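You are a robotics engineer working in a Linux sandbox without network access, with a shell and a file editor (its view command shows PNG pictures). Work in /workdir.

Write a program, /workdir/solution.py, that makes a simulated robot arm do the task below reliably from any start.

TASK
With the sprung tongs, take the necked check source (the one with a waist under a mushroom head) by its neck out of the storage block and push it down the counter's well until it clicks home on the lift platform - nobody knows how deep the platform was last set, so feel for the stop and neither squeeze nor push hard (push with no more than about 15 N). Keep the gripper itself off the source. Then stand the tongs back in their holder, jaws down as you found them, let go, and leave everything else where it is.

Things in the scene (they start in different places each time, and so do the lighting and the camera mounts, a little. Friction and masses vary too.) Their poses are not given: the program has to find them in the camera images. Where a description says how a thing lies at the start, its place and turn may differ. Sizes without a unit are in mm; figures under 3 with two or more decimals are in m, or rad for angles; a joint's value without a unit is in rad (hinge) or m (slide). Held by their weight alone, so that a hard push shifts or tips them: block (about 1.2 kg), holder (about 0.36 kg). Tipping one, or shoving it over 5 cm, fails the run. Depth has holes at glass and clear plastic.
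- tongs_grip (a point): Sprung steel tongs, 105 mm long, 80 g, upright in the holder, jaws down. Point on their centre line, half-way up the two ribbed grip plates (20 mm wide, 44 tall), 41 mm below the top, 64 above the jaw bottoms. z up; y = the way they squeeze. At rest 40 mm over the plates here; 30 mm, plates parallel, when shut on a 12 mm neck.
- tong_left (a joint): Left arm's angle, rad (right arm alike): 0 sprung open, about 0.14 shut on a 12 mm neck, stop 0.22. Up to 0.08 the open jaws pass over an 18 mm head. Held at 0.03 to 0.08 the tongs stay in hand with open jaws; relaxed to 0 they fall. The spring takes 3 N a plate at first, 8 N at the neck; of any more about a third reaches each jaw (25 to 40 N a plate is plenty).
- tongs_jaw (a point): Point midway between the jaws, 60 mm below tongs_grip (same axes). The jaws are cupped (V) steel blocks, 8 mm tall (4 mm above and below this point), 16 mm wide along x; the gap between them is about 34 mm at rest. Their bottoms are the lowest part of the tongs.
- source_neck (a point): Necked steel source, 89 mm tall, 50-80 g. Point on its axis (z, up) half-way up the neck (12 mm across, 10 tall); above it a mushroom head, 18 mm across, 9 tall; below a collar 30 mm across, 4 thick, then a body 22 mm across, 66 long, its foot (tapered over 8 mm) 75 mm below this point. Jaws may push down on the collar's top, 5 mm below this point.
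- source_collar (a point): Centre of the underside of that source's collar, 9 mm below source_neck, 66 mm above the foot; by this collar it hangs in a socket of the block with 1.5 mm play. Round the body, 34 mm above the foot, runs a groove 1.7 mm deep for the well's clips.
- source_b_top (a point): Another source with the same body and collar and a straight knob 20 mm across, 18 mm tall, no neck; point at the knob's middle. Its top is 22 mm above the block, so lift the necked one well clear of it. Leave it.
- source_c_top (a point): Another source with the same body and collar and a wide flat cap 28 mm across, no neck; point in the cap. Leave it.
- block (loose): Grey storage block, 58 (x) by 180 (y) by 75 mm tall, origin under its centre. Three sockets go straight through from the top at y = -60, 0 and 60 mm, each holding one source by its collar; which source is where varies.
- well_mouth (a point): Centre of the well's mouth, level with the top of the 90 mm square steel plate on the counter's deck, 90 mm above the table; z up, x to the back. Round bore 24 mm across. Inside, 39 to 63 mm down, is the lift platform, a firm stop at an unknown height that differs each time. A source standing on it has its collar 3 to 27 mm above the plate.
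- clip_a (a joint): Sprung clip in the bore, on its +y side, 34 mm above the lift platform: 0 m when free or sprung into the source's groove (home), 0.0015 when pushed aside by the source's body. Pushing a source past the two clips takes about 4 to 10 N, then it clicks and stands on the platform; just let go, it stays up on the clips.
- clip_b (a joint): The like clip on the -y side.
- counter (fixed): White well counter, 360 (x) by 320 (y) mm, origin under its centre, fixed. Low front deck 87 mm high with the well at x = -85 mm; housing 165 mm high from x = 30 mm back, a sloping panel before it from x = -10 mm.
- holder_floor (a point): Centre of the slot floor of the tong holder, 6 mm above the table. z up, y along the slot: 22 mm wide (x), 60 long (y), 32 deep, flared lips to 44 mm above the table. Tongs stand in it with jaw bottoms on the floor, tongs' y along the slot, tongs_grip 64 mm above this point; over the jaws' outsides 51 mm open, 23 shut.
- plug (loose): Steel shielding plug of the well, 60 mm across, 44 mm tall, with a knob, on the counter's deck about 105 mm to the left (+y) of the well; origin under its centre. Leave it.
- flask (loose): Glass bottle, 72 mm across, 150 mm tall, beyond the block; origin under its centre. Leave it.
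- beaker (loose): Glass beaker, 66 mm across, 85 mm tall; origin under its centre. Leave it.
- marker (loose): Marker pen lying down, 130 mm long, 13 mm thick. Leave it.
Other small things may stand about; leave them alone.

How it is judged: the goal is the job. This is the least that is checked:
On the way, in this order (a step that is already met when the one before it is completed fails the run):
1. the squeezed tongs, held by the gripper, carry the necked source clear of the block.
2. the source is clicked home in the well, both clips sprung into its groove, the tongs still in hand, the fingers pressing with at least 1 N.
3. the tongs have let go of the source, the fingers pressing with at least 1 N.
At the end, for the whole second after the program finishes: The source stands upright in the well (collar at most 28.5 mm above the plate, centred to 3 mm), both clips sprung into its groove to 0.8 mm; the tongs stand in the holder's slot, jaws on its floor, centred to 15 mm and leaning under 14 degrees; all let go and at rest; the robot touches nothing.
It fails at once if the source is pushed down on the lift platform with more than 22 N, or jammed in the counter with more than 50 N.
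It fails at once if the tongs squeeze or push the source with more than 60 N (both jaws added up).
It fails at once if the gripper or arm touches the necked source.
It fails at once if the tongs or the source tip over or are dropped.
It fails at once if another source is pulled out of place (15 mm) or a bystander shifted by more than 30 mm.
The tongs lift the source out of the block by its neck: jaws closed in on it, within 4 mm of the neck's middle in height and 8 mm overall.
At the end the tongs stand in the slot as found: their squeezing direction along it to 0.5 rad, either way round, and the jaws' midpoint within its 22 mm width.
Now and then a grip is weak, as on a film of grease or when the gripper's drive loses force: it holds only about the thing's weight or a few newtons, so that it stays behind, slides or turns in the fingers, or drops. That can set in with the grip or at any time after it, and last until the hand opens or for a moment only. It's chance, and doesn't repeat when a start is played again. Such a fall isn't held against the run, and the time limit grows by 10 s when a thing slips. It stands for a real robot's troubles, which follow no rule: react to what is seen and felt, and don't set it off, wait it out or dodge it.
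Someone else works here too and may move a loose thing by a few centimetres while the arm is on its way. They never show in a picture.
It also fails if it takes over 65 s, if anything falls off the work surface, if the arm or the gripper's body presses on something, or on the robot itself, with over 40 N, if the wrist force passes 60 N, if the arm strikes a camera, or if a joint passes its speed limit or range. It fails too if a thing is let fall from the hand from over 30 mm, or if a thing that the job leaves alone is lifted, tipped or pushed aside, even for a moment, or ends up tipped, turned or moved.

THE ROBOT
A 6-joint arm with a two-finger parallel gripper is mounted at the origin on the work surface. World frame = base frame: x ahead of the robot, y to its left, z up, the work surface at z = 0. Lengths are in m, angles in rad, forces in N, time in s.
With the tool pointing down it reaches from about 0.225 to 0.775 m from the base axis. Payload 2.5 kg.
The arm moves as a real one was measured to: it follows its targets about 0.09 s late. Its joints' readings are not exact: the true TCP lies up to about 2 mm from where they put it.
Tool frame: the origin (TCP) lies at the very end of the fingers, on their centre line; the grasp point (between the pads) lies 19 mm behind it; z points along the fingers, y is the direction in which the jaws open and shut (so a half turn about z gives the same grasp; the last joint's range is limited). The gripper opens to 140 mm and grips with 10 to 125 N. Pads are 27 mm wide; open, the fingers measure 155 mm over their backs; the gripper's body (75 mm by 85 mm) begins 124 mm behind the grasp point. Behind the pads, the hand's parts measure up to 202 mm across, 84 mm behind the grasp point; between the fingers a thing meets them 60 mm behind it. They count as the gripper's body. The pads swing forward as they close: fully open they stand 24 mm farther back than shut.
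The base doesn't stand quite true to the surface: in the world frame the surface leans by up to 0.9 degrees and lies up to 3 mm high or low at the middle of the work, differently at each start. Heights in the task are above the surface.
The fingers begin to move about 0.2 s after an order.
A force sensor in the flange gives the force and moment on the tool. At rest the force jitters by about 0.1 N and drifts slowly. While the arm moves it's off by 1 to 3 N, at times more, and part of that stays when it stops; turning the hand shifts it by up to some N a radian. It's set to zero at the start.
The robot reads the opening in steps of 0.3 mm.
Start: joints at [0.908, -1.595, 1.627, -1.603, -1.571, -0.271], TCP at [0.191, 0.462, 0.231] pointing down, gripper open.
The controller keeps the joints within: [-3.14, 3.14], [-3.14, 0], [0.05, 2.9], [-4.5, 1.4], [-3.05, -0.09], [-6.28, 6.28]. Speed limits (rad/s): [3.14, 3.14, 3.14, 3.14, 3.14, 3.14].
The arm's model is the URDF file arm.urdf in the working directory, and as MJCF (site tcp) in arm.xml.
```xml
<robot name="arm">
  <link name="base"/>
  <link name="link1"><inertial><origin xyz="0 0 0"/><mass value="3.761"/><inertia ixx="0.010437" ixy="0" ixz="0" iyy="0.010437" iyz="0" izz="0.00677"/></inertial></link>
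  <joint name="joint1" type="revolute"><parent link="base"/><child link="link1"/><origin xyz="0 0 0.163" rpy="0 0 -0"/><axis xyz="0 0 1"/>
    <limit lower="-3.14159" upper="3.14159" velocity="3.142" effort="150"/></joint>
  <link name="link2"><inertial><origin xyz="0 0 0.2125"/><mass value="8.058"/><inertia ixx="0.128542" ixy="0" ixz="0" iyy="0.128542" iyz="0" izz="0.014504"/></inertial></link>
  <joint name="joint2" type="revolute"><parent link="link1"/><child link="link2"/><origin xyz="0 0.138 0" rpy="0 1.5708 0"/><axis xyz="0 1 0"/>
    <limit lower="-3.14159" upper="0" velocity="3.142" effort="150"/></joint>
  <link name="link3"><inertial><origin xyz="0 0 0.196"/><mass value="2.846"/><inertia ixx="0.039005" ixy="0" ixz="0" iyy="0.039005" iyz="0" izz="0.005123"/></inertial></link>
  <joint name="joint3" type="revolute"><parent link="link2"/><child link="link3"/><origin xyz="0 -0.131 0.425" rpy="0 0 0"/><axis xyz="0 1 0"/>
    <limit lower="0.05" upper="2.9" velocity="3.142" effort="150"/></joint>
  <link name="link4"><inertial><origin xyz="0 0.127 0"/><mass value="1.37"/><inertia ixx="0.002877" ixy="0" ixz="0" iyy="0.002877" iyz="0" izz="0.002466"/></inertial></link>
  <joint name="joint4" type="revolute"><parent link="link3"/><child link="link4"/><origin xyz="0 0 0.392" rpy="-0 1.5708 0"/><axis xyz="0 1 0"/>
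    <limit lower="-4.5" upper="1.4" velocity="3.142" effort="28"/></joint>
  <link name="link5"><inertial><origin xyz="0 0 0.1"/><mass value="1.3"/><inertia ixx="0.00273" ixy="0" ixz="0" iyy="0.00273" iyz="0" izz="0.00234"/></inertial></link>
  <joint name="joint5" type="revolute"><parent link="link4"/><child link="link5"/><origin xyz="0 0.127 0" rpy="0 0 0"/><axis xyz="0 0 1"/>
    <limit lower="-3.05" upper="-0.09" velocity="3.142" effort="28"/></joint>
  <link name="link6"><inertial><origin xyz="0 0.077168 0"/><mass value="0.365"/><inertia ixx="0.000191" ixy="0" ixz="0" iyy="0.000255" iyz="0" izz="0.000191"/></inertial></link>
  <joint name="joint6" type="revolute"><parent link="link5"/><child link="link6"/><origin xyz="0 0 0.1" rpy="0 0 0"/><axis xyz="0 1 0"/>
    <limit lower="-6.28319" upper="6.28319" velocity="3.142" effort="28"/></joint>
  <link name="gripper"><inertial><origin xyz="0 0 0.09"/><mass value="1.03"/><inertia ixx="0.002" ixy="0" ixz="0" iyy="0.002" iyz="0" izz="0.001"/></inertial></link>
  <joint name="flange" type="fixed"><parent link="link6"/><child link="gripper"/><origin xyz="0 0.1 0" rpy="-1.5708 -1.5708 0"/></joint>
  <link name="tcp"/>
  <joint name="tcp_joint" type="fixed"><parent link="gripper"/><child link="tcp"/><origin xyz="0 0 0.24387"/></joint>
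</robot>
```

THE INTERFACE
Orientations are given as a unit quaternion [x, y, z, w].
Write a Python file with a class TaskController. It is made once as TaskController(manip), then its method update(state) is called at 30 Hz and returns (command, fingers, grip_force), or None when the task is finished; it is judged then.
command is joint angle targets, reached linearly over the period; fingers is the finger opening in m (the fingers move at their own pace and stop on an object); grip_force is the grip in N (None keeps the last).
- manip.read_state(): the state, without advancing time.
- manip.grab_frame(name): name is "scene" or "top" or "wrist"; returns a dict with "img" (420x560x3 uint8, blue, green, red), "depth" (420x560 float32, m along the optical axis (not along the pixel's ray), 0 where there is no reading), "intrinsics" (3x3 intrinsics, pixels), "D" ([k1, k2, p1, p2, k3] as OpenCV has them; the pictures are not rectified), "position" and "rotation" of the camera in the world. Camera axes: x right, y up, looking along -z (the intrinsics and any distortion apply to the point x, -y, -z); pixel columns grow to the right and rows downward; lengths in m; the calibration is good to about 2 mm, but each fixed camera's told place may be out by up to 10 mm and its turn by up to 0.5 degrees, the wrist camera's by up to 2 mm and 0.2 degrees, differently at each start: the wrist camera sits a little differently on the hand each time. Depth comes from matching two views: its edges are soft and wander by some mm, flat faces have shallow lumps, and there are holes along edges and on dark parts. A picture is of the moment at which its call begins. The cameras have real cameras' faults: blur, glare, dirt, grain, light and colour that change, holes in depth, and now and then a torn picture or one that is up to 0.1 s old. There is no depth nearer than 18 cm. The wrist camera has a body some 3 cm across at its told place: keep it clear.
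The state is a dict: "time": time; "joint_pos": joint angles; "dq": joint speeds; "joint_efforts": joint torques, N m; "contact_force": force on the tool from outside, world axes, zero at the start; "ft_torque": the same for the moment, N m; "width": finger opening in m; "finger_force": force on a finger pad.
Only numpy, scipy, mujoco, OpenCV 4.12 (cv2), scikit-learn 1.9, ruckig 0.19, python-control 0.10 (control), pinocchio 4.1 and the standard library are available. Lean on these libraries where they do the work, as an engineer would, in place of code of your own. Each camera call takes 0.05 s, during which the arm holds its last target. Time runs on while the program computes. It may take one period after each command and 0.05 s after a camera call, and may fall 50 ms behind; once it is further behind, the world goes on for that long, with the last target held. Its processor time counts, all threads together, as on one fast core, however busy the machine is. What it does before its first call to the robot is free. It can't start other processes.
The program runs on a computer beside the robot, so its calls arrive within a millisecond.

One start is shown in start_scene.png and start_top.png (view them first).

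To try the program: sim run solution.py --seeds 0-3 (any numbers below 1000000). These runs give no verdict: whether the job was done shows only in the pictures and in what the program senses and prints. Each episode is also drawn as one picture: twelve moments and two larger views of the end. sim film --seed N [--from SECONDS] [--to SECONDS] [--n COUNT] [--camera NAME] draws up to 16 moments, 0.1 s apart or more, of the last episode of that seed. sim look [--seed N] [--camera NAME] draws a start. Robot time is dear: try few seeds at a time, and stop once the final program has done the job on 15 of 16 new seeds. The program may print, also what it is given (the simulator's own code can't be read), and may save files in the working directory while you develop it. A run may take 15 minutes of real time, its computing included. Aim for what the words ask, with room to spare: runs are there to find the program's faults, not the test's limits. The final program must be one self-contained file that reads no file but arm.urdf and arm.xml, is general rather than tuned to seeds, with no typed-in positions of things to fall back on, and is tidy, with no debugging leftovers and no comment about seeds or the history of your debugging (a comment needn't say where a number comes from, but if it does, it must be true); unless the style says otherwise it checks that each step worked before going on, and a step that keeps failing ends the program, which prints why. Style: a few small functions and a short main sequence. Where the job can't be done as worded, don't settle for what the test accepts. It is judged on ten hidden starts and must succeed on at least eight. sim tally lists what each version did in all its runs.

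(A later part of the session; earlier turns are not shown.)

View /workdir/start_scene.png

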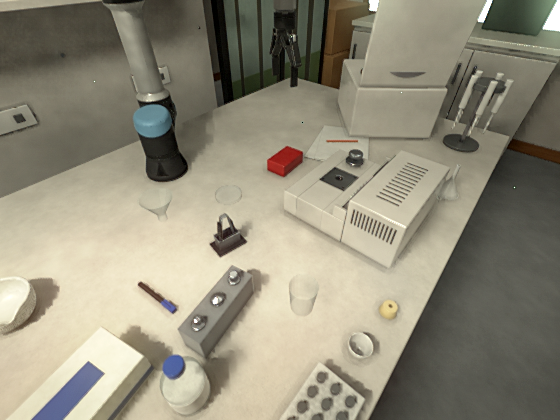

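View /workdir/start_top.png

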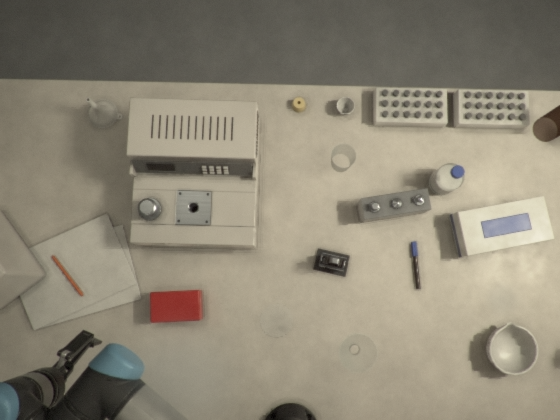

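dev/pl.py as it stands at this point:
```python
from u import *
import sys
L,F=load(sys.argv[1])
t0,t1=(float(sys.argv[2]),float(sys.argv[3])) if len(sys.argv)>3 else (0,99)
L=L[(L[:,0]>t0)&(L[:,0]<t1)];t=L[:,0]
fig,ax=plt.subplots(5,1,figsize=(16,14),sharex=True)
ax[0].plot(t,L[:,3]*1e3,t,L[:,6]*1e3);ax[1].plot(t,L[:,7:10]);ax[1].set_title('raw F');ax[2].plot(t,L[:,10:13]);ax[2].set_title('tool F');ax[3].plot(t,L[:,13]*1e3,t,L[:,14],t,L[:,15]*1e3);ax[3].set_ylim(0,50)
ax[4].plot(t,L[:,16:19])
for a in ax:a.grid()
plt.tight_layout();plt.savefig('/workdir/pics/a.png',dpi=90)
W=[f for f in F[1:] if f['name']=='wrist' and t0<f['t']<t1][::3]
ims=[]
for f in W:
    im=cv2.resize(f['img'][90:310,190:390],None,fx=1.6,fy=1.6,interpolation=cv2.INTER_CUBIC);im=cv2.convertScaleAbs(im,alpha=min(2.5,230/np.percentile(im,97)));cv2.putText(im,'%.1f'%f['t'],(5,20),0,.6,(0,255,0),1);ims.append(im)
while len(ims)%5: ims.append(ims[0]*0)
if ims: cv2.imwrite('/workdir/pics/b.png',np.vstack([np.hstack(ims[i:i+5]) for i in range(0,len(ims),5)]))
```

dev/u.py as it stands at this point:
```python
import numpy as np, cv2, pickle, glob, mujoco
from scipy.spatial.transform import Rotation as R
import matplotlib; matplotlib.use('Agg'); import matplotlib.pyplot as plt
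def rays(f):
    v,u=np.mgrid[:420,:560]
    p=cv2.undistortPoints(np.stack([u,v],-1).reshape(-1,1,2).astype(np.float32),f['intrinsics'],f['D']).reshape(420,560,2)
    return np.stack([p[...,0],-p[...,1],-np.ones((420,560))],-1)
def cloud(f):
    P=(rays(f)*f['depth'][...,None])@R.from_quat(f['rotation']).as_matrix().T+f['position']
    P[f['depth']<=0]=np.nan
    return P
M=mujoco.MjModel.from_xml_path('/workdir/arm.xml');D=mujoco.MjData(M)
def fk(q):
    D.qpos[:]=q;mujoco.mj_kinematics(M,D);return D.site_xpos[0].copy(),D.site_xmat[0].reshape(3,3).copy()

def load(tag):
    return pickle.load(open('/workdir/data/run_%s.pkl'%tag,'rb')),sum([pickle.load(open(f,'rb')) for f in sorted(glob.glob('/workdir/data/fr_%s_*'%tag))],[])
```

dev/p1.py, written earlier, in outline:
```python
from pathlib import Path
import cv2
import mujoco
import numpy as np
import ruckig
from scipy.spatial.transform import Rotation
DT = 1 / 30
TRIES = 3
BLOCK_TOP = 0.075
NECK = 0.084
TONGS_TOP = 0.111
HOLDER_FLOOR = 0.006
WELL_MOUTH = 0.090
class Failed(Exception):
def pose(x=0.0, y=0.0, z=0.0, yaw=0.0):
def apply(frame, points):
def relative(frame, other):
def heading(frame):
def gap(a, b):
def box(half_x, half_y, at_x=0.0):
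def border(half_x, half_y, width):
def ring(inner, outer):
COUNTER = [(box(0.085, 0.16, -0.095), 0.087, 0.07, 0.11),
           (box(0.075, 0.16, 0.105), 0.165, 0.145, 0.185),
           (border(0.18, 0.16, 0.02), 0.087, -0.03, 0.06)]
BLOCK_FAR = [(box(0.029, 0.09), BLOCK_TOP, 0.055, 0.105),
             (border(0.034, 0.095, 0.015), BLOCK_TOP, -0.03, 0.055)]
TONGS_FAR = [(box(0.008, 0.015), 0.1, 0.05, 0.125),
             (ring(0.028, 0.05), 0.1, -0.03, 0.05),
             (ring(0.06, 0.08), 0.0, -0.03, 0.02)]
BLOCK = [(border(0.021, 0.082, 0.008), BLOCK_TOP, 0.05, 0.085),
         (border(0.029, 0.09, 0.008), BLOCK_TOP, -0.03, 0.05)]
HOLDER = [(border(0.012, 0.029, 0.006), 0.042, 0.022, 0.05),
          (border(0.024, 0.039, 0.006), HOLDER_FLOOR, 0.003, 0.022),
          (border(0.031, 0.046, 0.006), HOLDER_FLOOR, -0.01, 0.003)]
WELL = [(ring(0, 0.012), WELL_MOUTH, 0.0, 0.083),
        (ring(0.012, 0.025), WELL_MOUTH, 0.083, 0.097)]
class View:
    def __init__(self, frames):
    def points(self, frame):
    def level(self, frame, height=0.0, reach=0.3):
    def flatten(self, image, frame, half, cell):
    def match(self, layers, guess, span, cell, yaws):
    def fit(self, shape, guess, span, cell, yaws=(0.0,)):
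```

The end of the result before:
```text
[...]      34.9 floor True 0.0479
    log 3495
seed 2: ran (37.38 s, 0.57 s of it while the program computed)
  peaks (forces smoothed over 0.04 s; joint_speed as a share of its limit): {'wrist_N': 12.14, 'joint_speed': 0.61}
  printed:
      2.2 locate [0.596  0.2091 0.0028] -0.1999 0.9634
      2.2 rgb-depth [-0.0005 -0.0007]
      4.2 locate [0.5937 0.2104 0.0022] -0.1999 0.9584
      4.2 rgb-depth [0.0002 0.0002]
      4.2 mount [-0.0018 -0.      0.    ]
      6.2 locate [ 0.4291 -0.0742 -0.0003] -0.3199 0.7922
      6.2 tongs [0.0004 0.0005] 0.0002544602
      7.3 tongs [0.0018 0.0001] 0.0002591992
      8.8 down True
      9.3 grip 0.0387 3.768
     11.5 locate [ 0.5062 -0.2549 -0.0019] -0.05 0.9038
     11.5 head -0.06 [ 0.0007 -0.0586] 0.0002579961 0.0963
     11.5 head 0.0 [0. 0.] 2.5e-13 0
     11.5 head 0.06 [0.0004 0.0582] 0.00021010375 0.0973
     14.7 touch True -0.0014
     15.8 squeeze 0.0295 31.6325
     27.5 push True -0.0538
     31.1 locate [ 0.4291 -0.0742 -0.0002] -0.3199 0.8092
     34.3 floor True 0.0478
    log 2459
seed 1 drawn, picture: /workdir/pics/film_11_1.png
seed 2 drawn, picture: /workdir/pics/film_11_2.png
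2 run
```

```bash
cd /workdir/dev; python pl.py 3495 9 38; cp ../pics/a.png ../pics/a1.png; cp ../pics/b.png ../pics/b1.png; python pl.py 2459 19 30
```

View /workdir/pics/a1.png

View /workdir/pics/b1.png

View /workdir/pics/a.png

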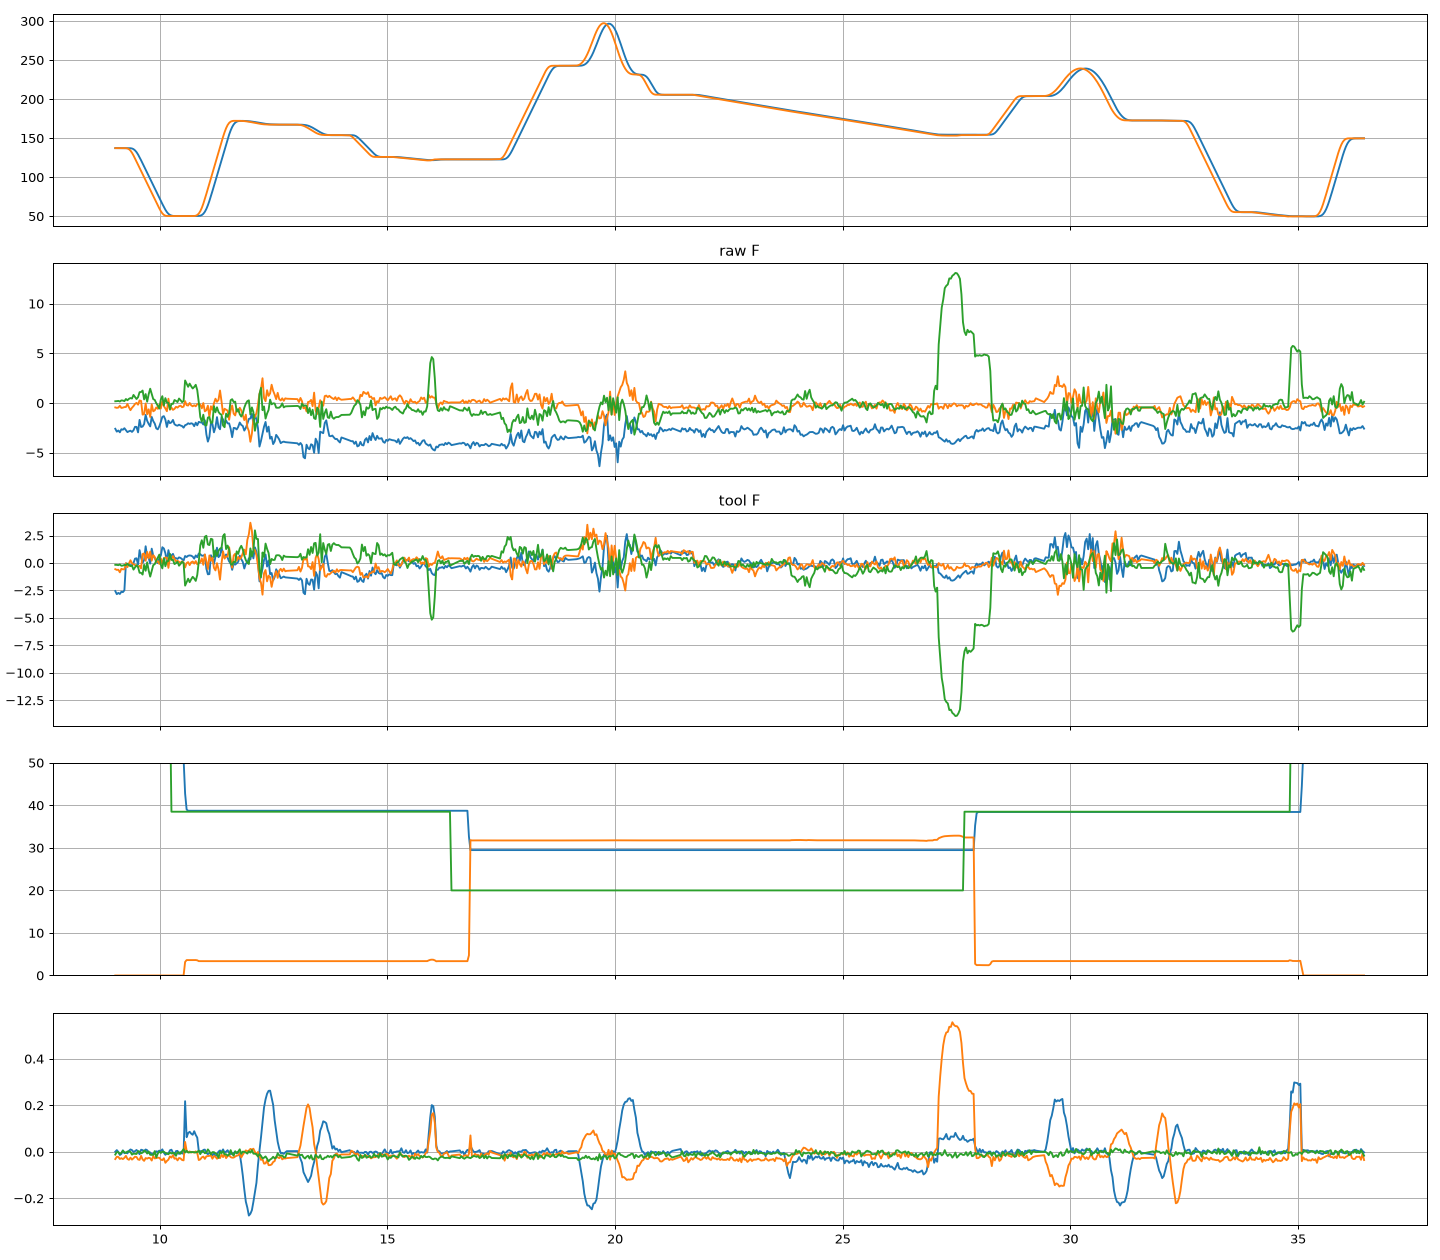

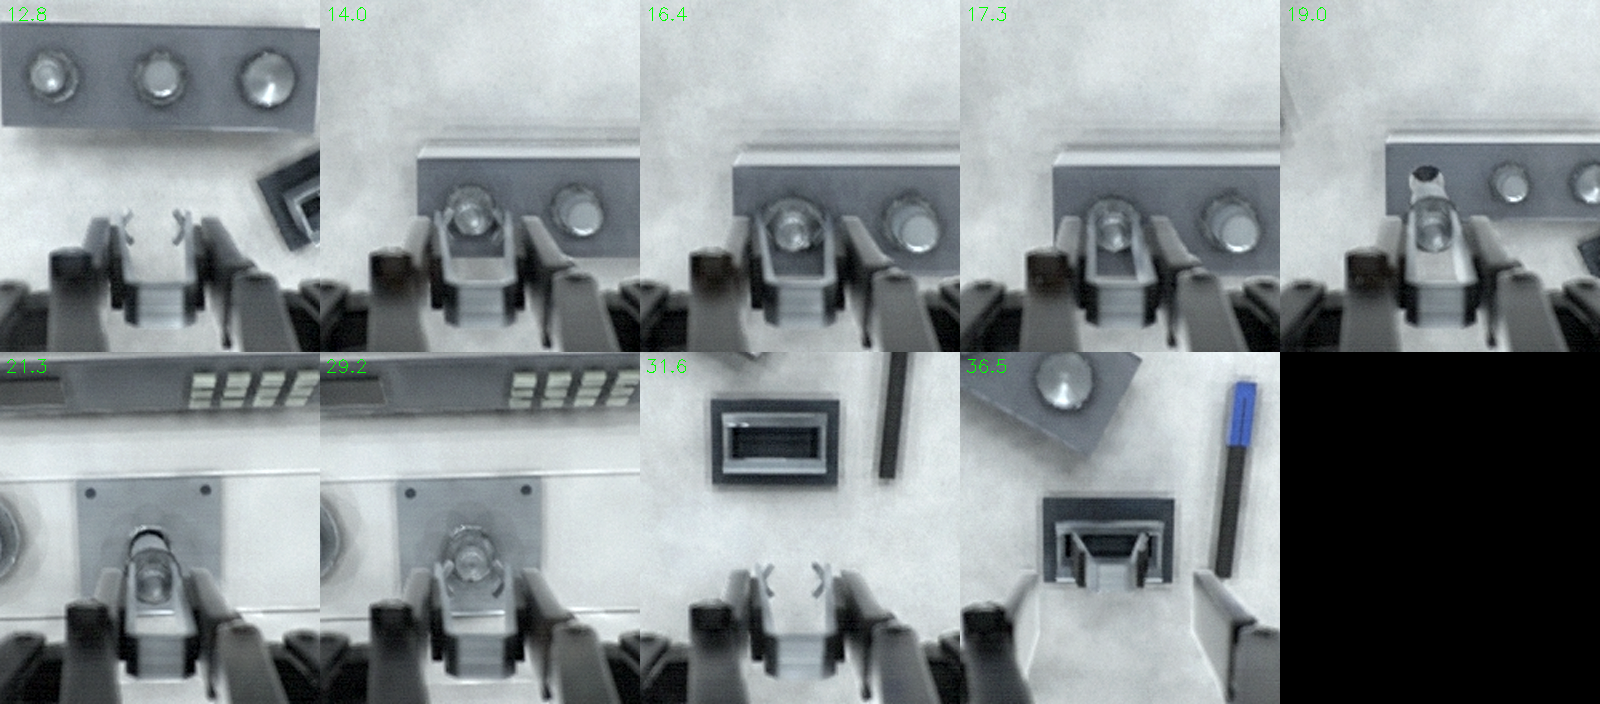

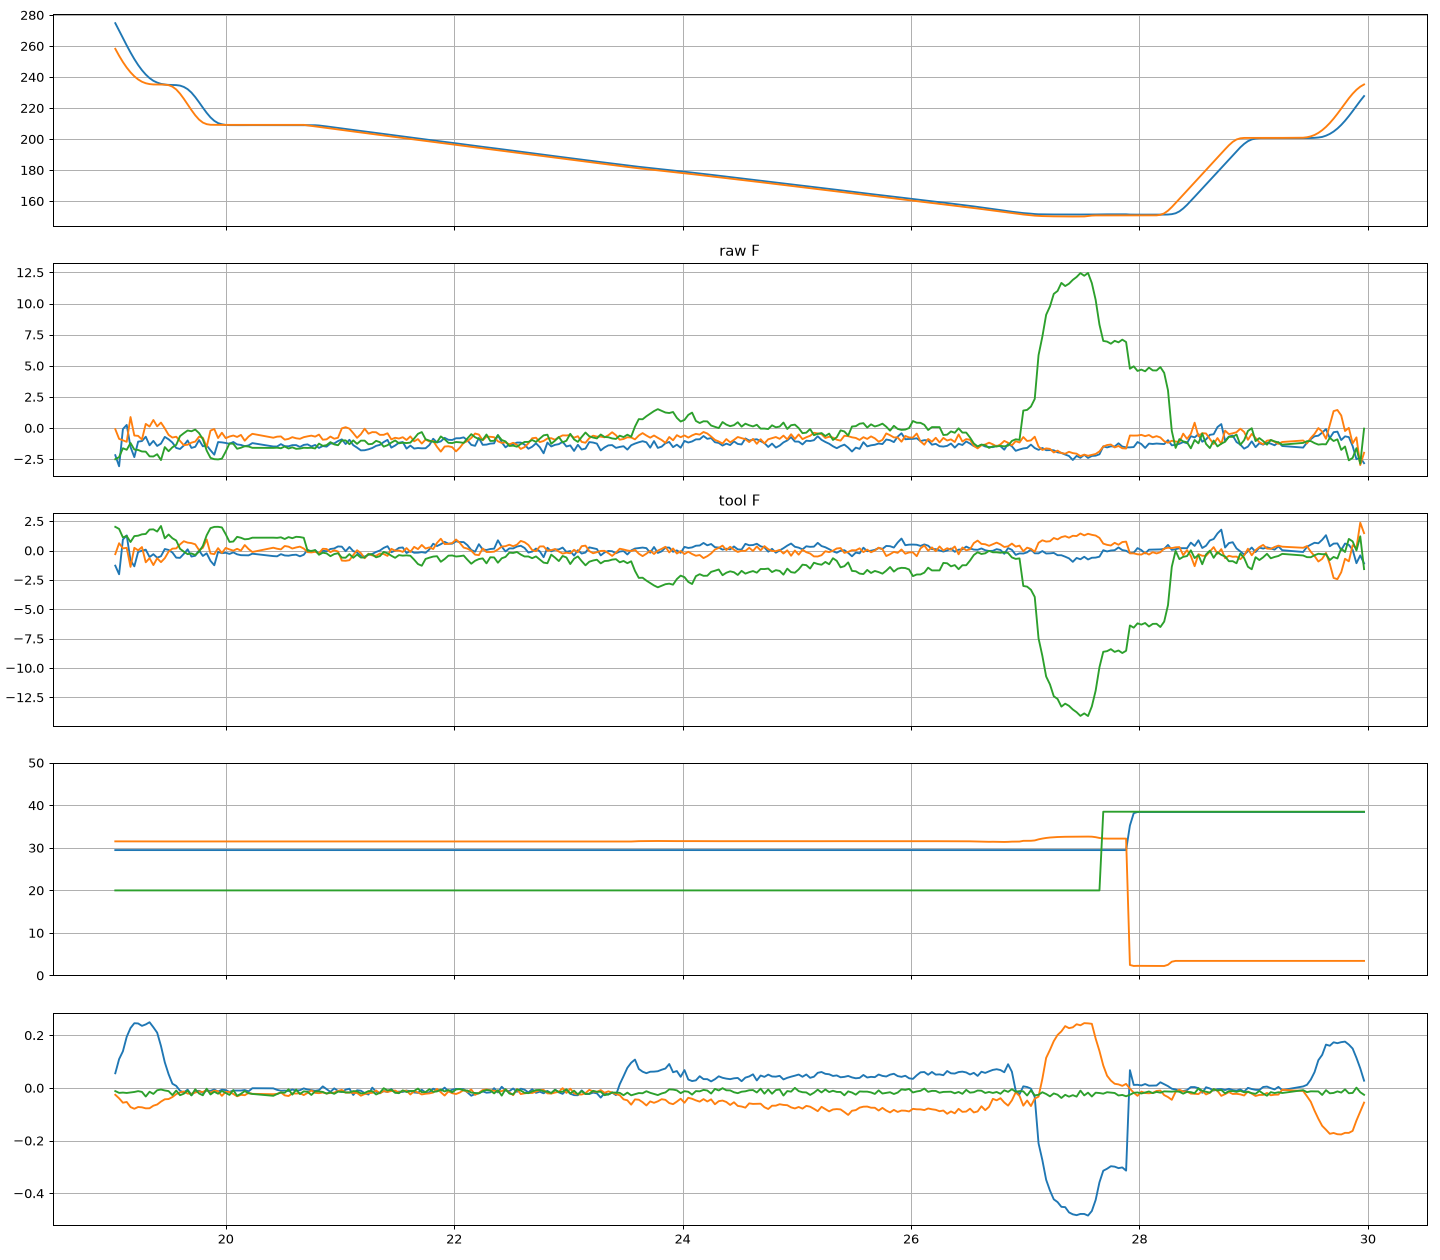

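```bash
cd /workdir/dev; cat > v7.py <<'E'
from u import *
from p1 import *
fig,ax=plt.subplots(4,6,figsize=(20,16))
r=0
for tag in('3495','2459'):
  L,F=load(tag);W=[f for f in F[1:] if f['name']=='wrist'];G=[W[i:i+3] for i in range(0,len(W),3)]
  for g in (G[-9],G[-5]):
    v=View(g);T=g[0]['tcp'];v.camera[:3,3]-=T[:3,:3]@g[0]['err'];p=v.points(T)*1e3
    ax[r,0].imshow(p[190:290,240:340,2],vmin=-50,vmax=120,cmap='turbo');ax[r,1].imshow(v.grey[190:290,240:340],cmap='gray')
    p=p[(abs(p[...,0])<30)&(abs(p[...,1])<35)&(p[...,2]<125)]
    ax[r,2].scatter(p[:,0],-p[:,2],c=abs(p[:,1]),s=4);ax[r,3].scatter(p[:,1],-p[:,2],c=p[:,0],s=4);q=p[(p[:,2]>5)&(p[:,2]<50)];ax[r,4].scatter(q[:,1],q[:,0],c=q[:,2],s=14,cmap='turbo');ax[r,5].hist(q[:,2],45)
    for a in ax[r,2:]:a.grid()
    r+=1
plt.tight_layout();plt.savefig('/workdir/pics/a.png',dpi=90)
E
python v7.py
```

View /workdir/pics/a.png

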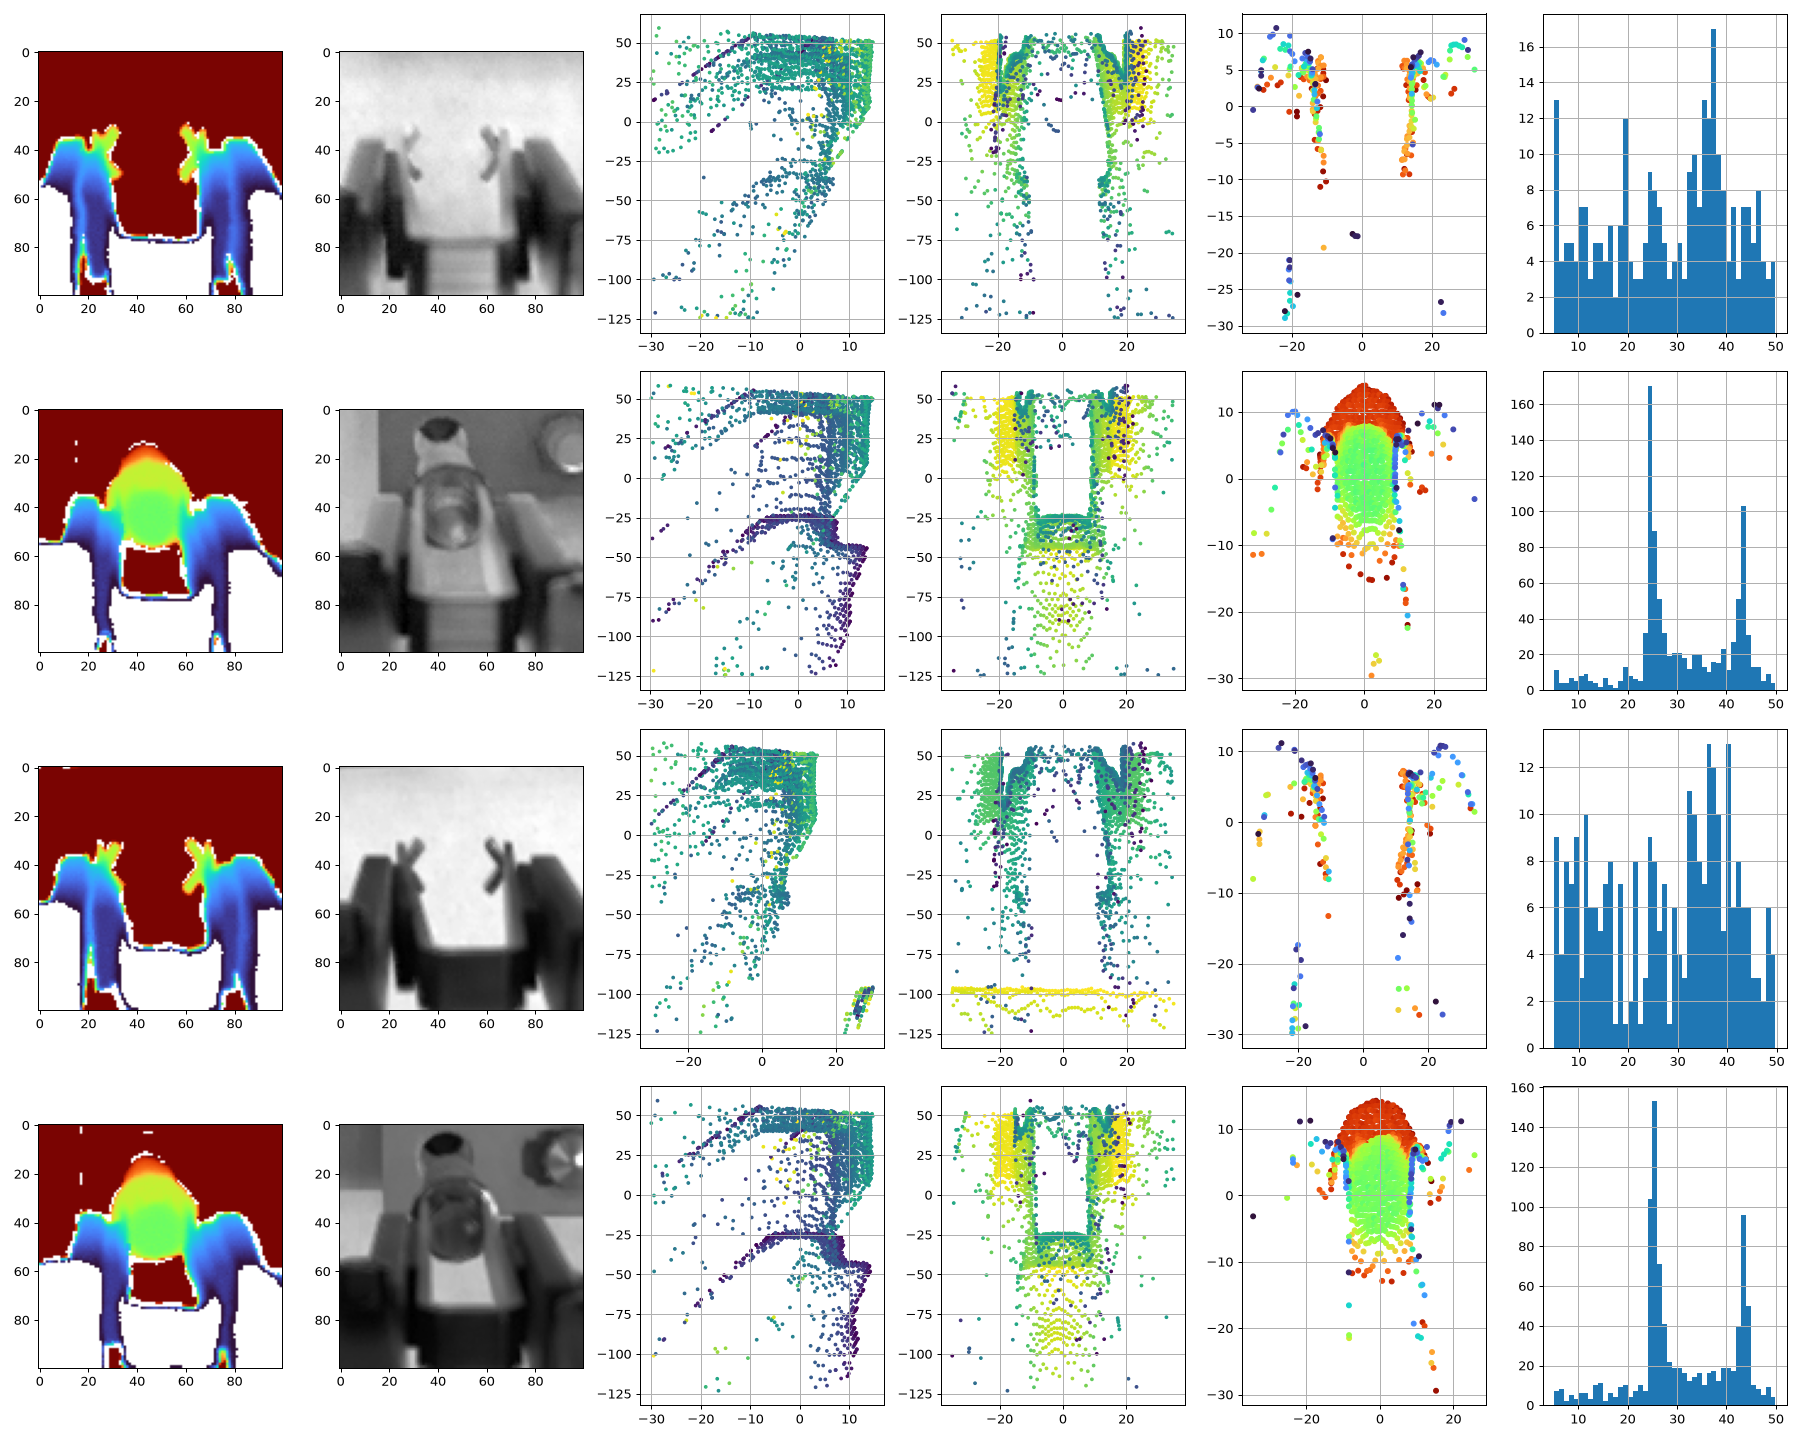

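```bash
cd /workdir/dev; cat p1.py p2.py > m.py; cat > v8.py <<'E'
from u import *
from m import *
np.set_printoptions(precision=2,suppress=True,linewidth=200)
def jaws(view,tcp):
    p=view.points(tcp); x,y,z=p[...,0],abs(p[...,1]),p[...,2]
    tips=p[(abs(x)<.035)&(y>.007)&(y<.0135)&(z>.012)&(z<.075)]
    d=np.percentile(tips[:,2],25)
    eye=relative(tcp,view.camera)[:3,3]
    xs=eye[0]+(tips[:,0]-eye[0])*(d-eye[2])/(tips[:,2]-eye[2])
    return len(tips),d*1e3,np.percentile(xs,[5,95]).mean()*1e3,np.percentile(xs,[5,95])*1e3
def src(view,tcp):
    p=view.points(tcp); x,y,z=p[...,0],abs(p[...,1]),p[...,2]
    zs=np.sort(z[(abs(x)<.03)&(y<.005)&(z>0)&(z<.065)])
    dense=np.flatnonzero(zs[80:]-zs[:-80]<.003)
    top=zs[dense[0]+70]
    h,a=top_face(view,tcp,top,.005,.025);h=relative(tcp,h)[:3,3]
    b=p[(abs(x)<.05)&(abs(p[...,1]-h[1])<.005)&(z>top+.045)&(z<top+.075)]
    return top*1e3,h*1e3,a*1e6,len(b),np.median(b,axis=0)*1e3 if len(b) else 0
for tag in('3495','2459'):
  L,F=load(tag);W=[f for f in F[1:] if f['name']=='wrist'];G=[W[i:i+3] for i in range(0,len(W),3)]
  for i in range(-9,-1):
    g=G[i];v=View(g);T=g[0]['tcp'];v.camera[:3,3]-=T[:3,:3]@g[0]['err']
    print(i,jaws(v,T) if i in(-9,-8,-3,-2) else src(v,T))
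E
python v8.py
```

```text
-9 (107, np.float32(37.127583), np.float64(-0.43409875612157717), array([-8.22,  7.35]))
-8 (409, np.float32(44.907494), np.float64(1.0109736822394422), array([-11.81,  13.83]))
-7 (np.float32(24.341076), array([0.82, 0.73, 0.  ]), np.float32(251.40991), 68, array([28.61,  1.  , 83.76], dtype=float32))
-6 (np.float32(24.255827), array([0.85, 0.66, 0.  ]), np.float32(265.4829), 66, array([28.78,  1.13, 83.3 ], dtype=float32))
-5 (np.float32(24.325788), array([1.21, 0.44, 0.  ]), np.float32(254.71948), 52, array([ 9.79,  0.3 , 84.44], dtype=float32))
-4 (np.float32(24.353594), array([1.07, 0.49, 0.  ]), np.float32(245.646), 53, array([ 9.6 , -0.23, 84.99], dtype=float32))
-3 (140, np.float32(36.582127), np.float64(-0.7194788343670147), array([-9.69,  8.25]))
-2 (115, np.float32(36.866158), np.float64(-3.2038280090515796), array([-13.84,   7.43]))
-9 (85, np.float32(37.319973), np.float64(-3.0759941214180584), array([-14.5 ,   8.35]))
-8 (349, np.float32(47.832237), np.float64(-0.02727287186926608), array([-11.05,  10.99]))
-7 (np.float32(24.947538), array([ 1.57, -0.  ,  0.  ]), np.float32(254.26271), 66, array([28.56, -0.2 , 86.56], dtype=float32))
-6 (np.float32(24.828062), array([1.57, 0.41, 0.  ]), np.float32(273.90967), 60, array([28.59, -0.44, 84.19], dtype=float32))
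-5 (np.float32(24.94973), array([1.71, 0.15, 0.  ]), np.float32(261.39282), 57, array([10.99, -0.69, 84.5 ], dtype=float32))
-4 (np.float32(25.066122), array([1.97, 0.22, 0.  ]), np.float32(258.0066), 68, array([10.88,  0.23, 83.96], dtype=float32))
-3 (138, np.float32(38.088566), np.float64(-5.550321964397482), array([-20.08,   8.98]))
-2 (89, np.float32(37.279846), np.float64(0.16855103993819107), array([-8.02,  8.36]))
```

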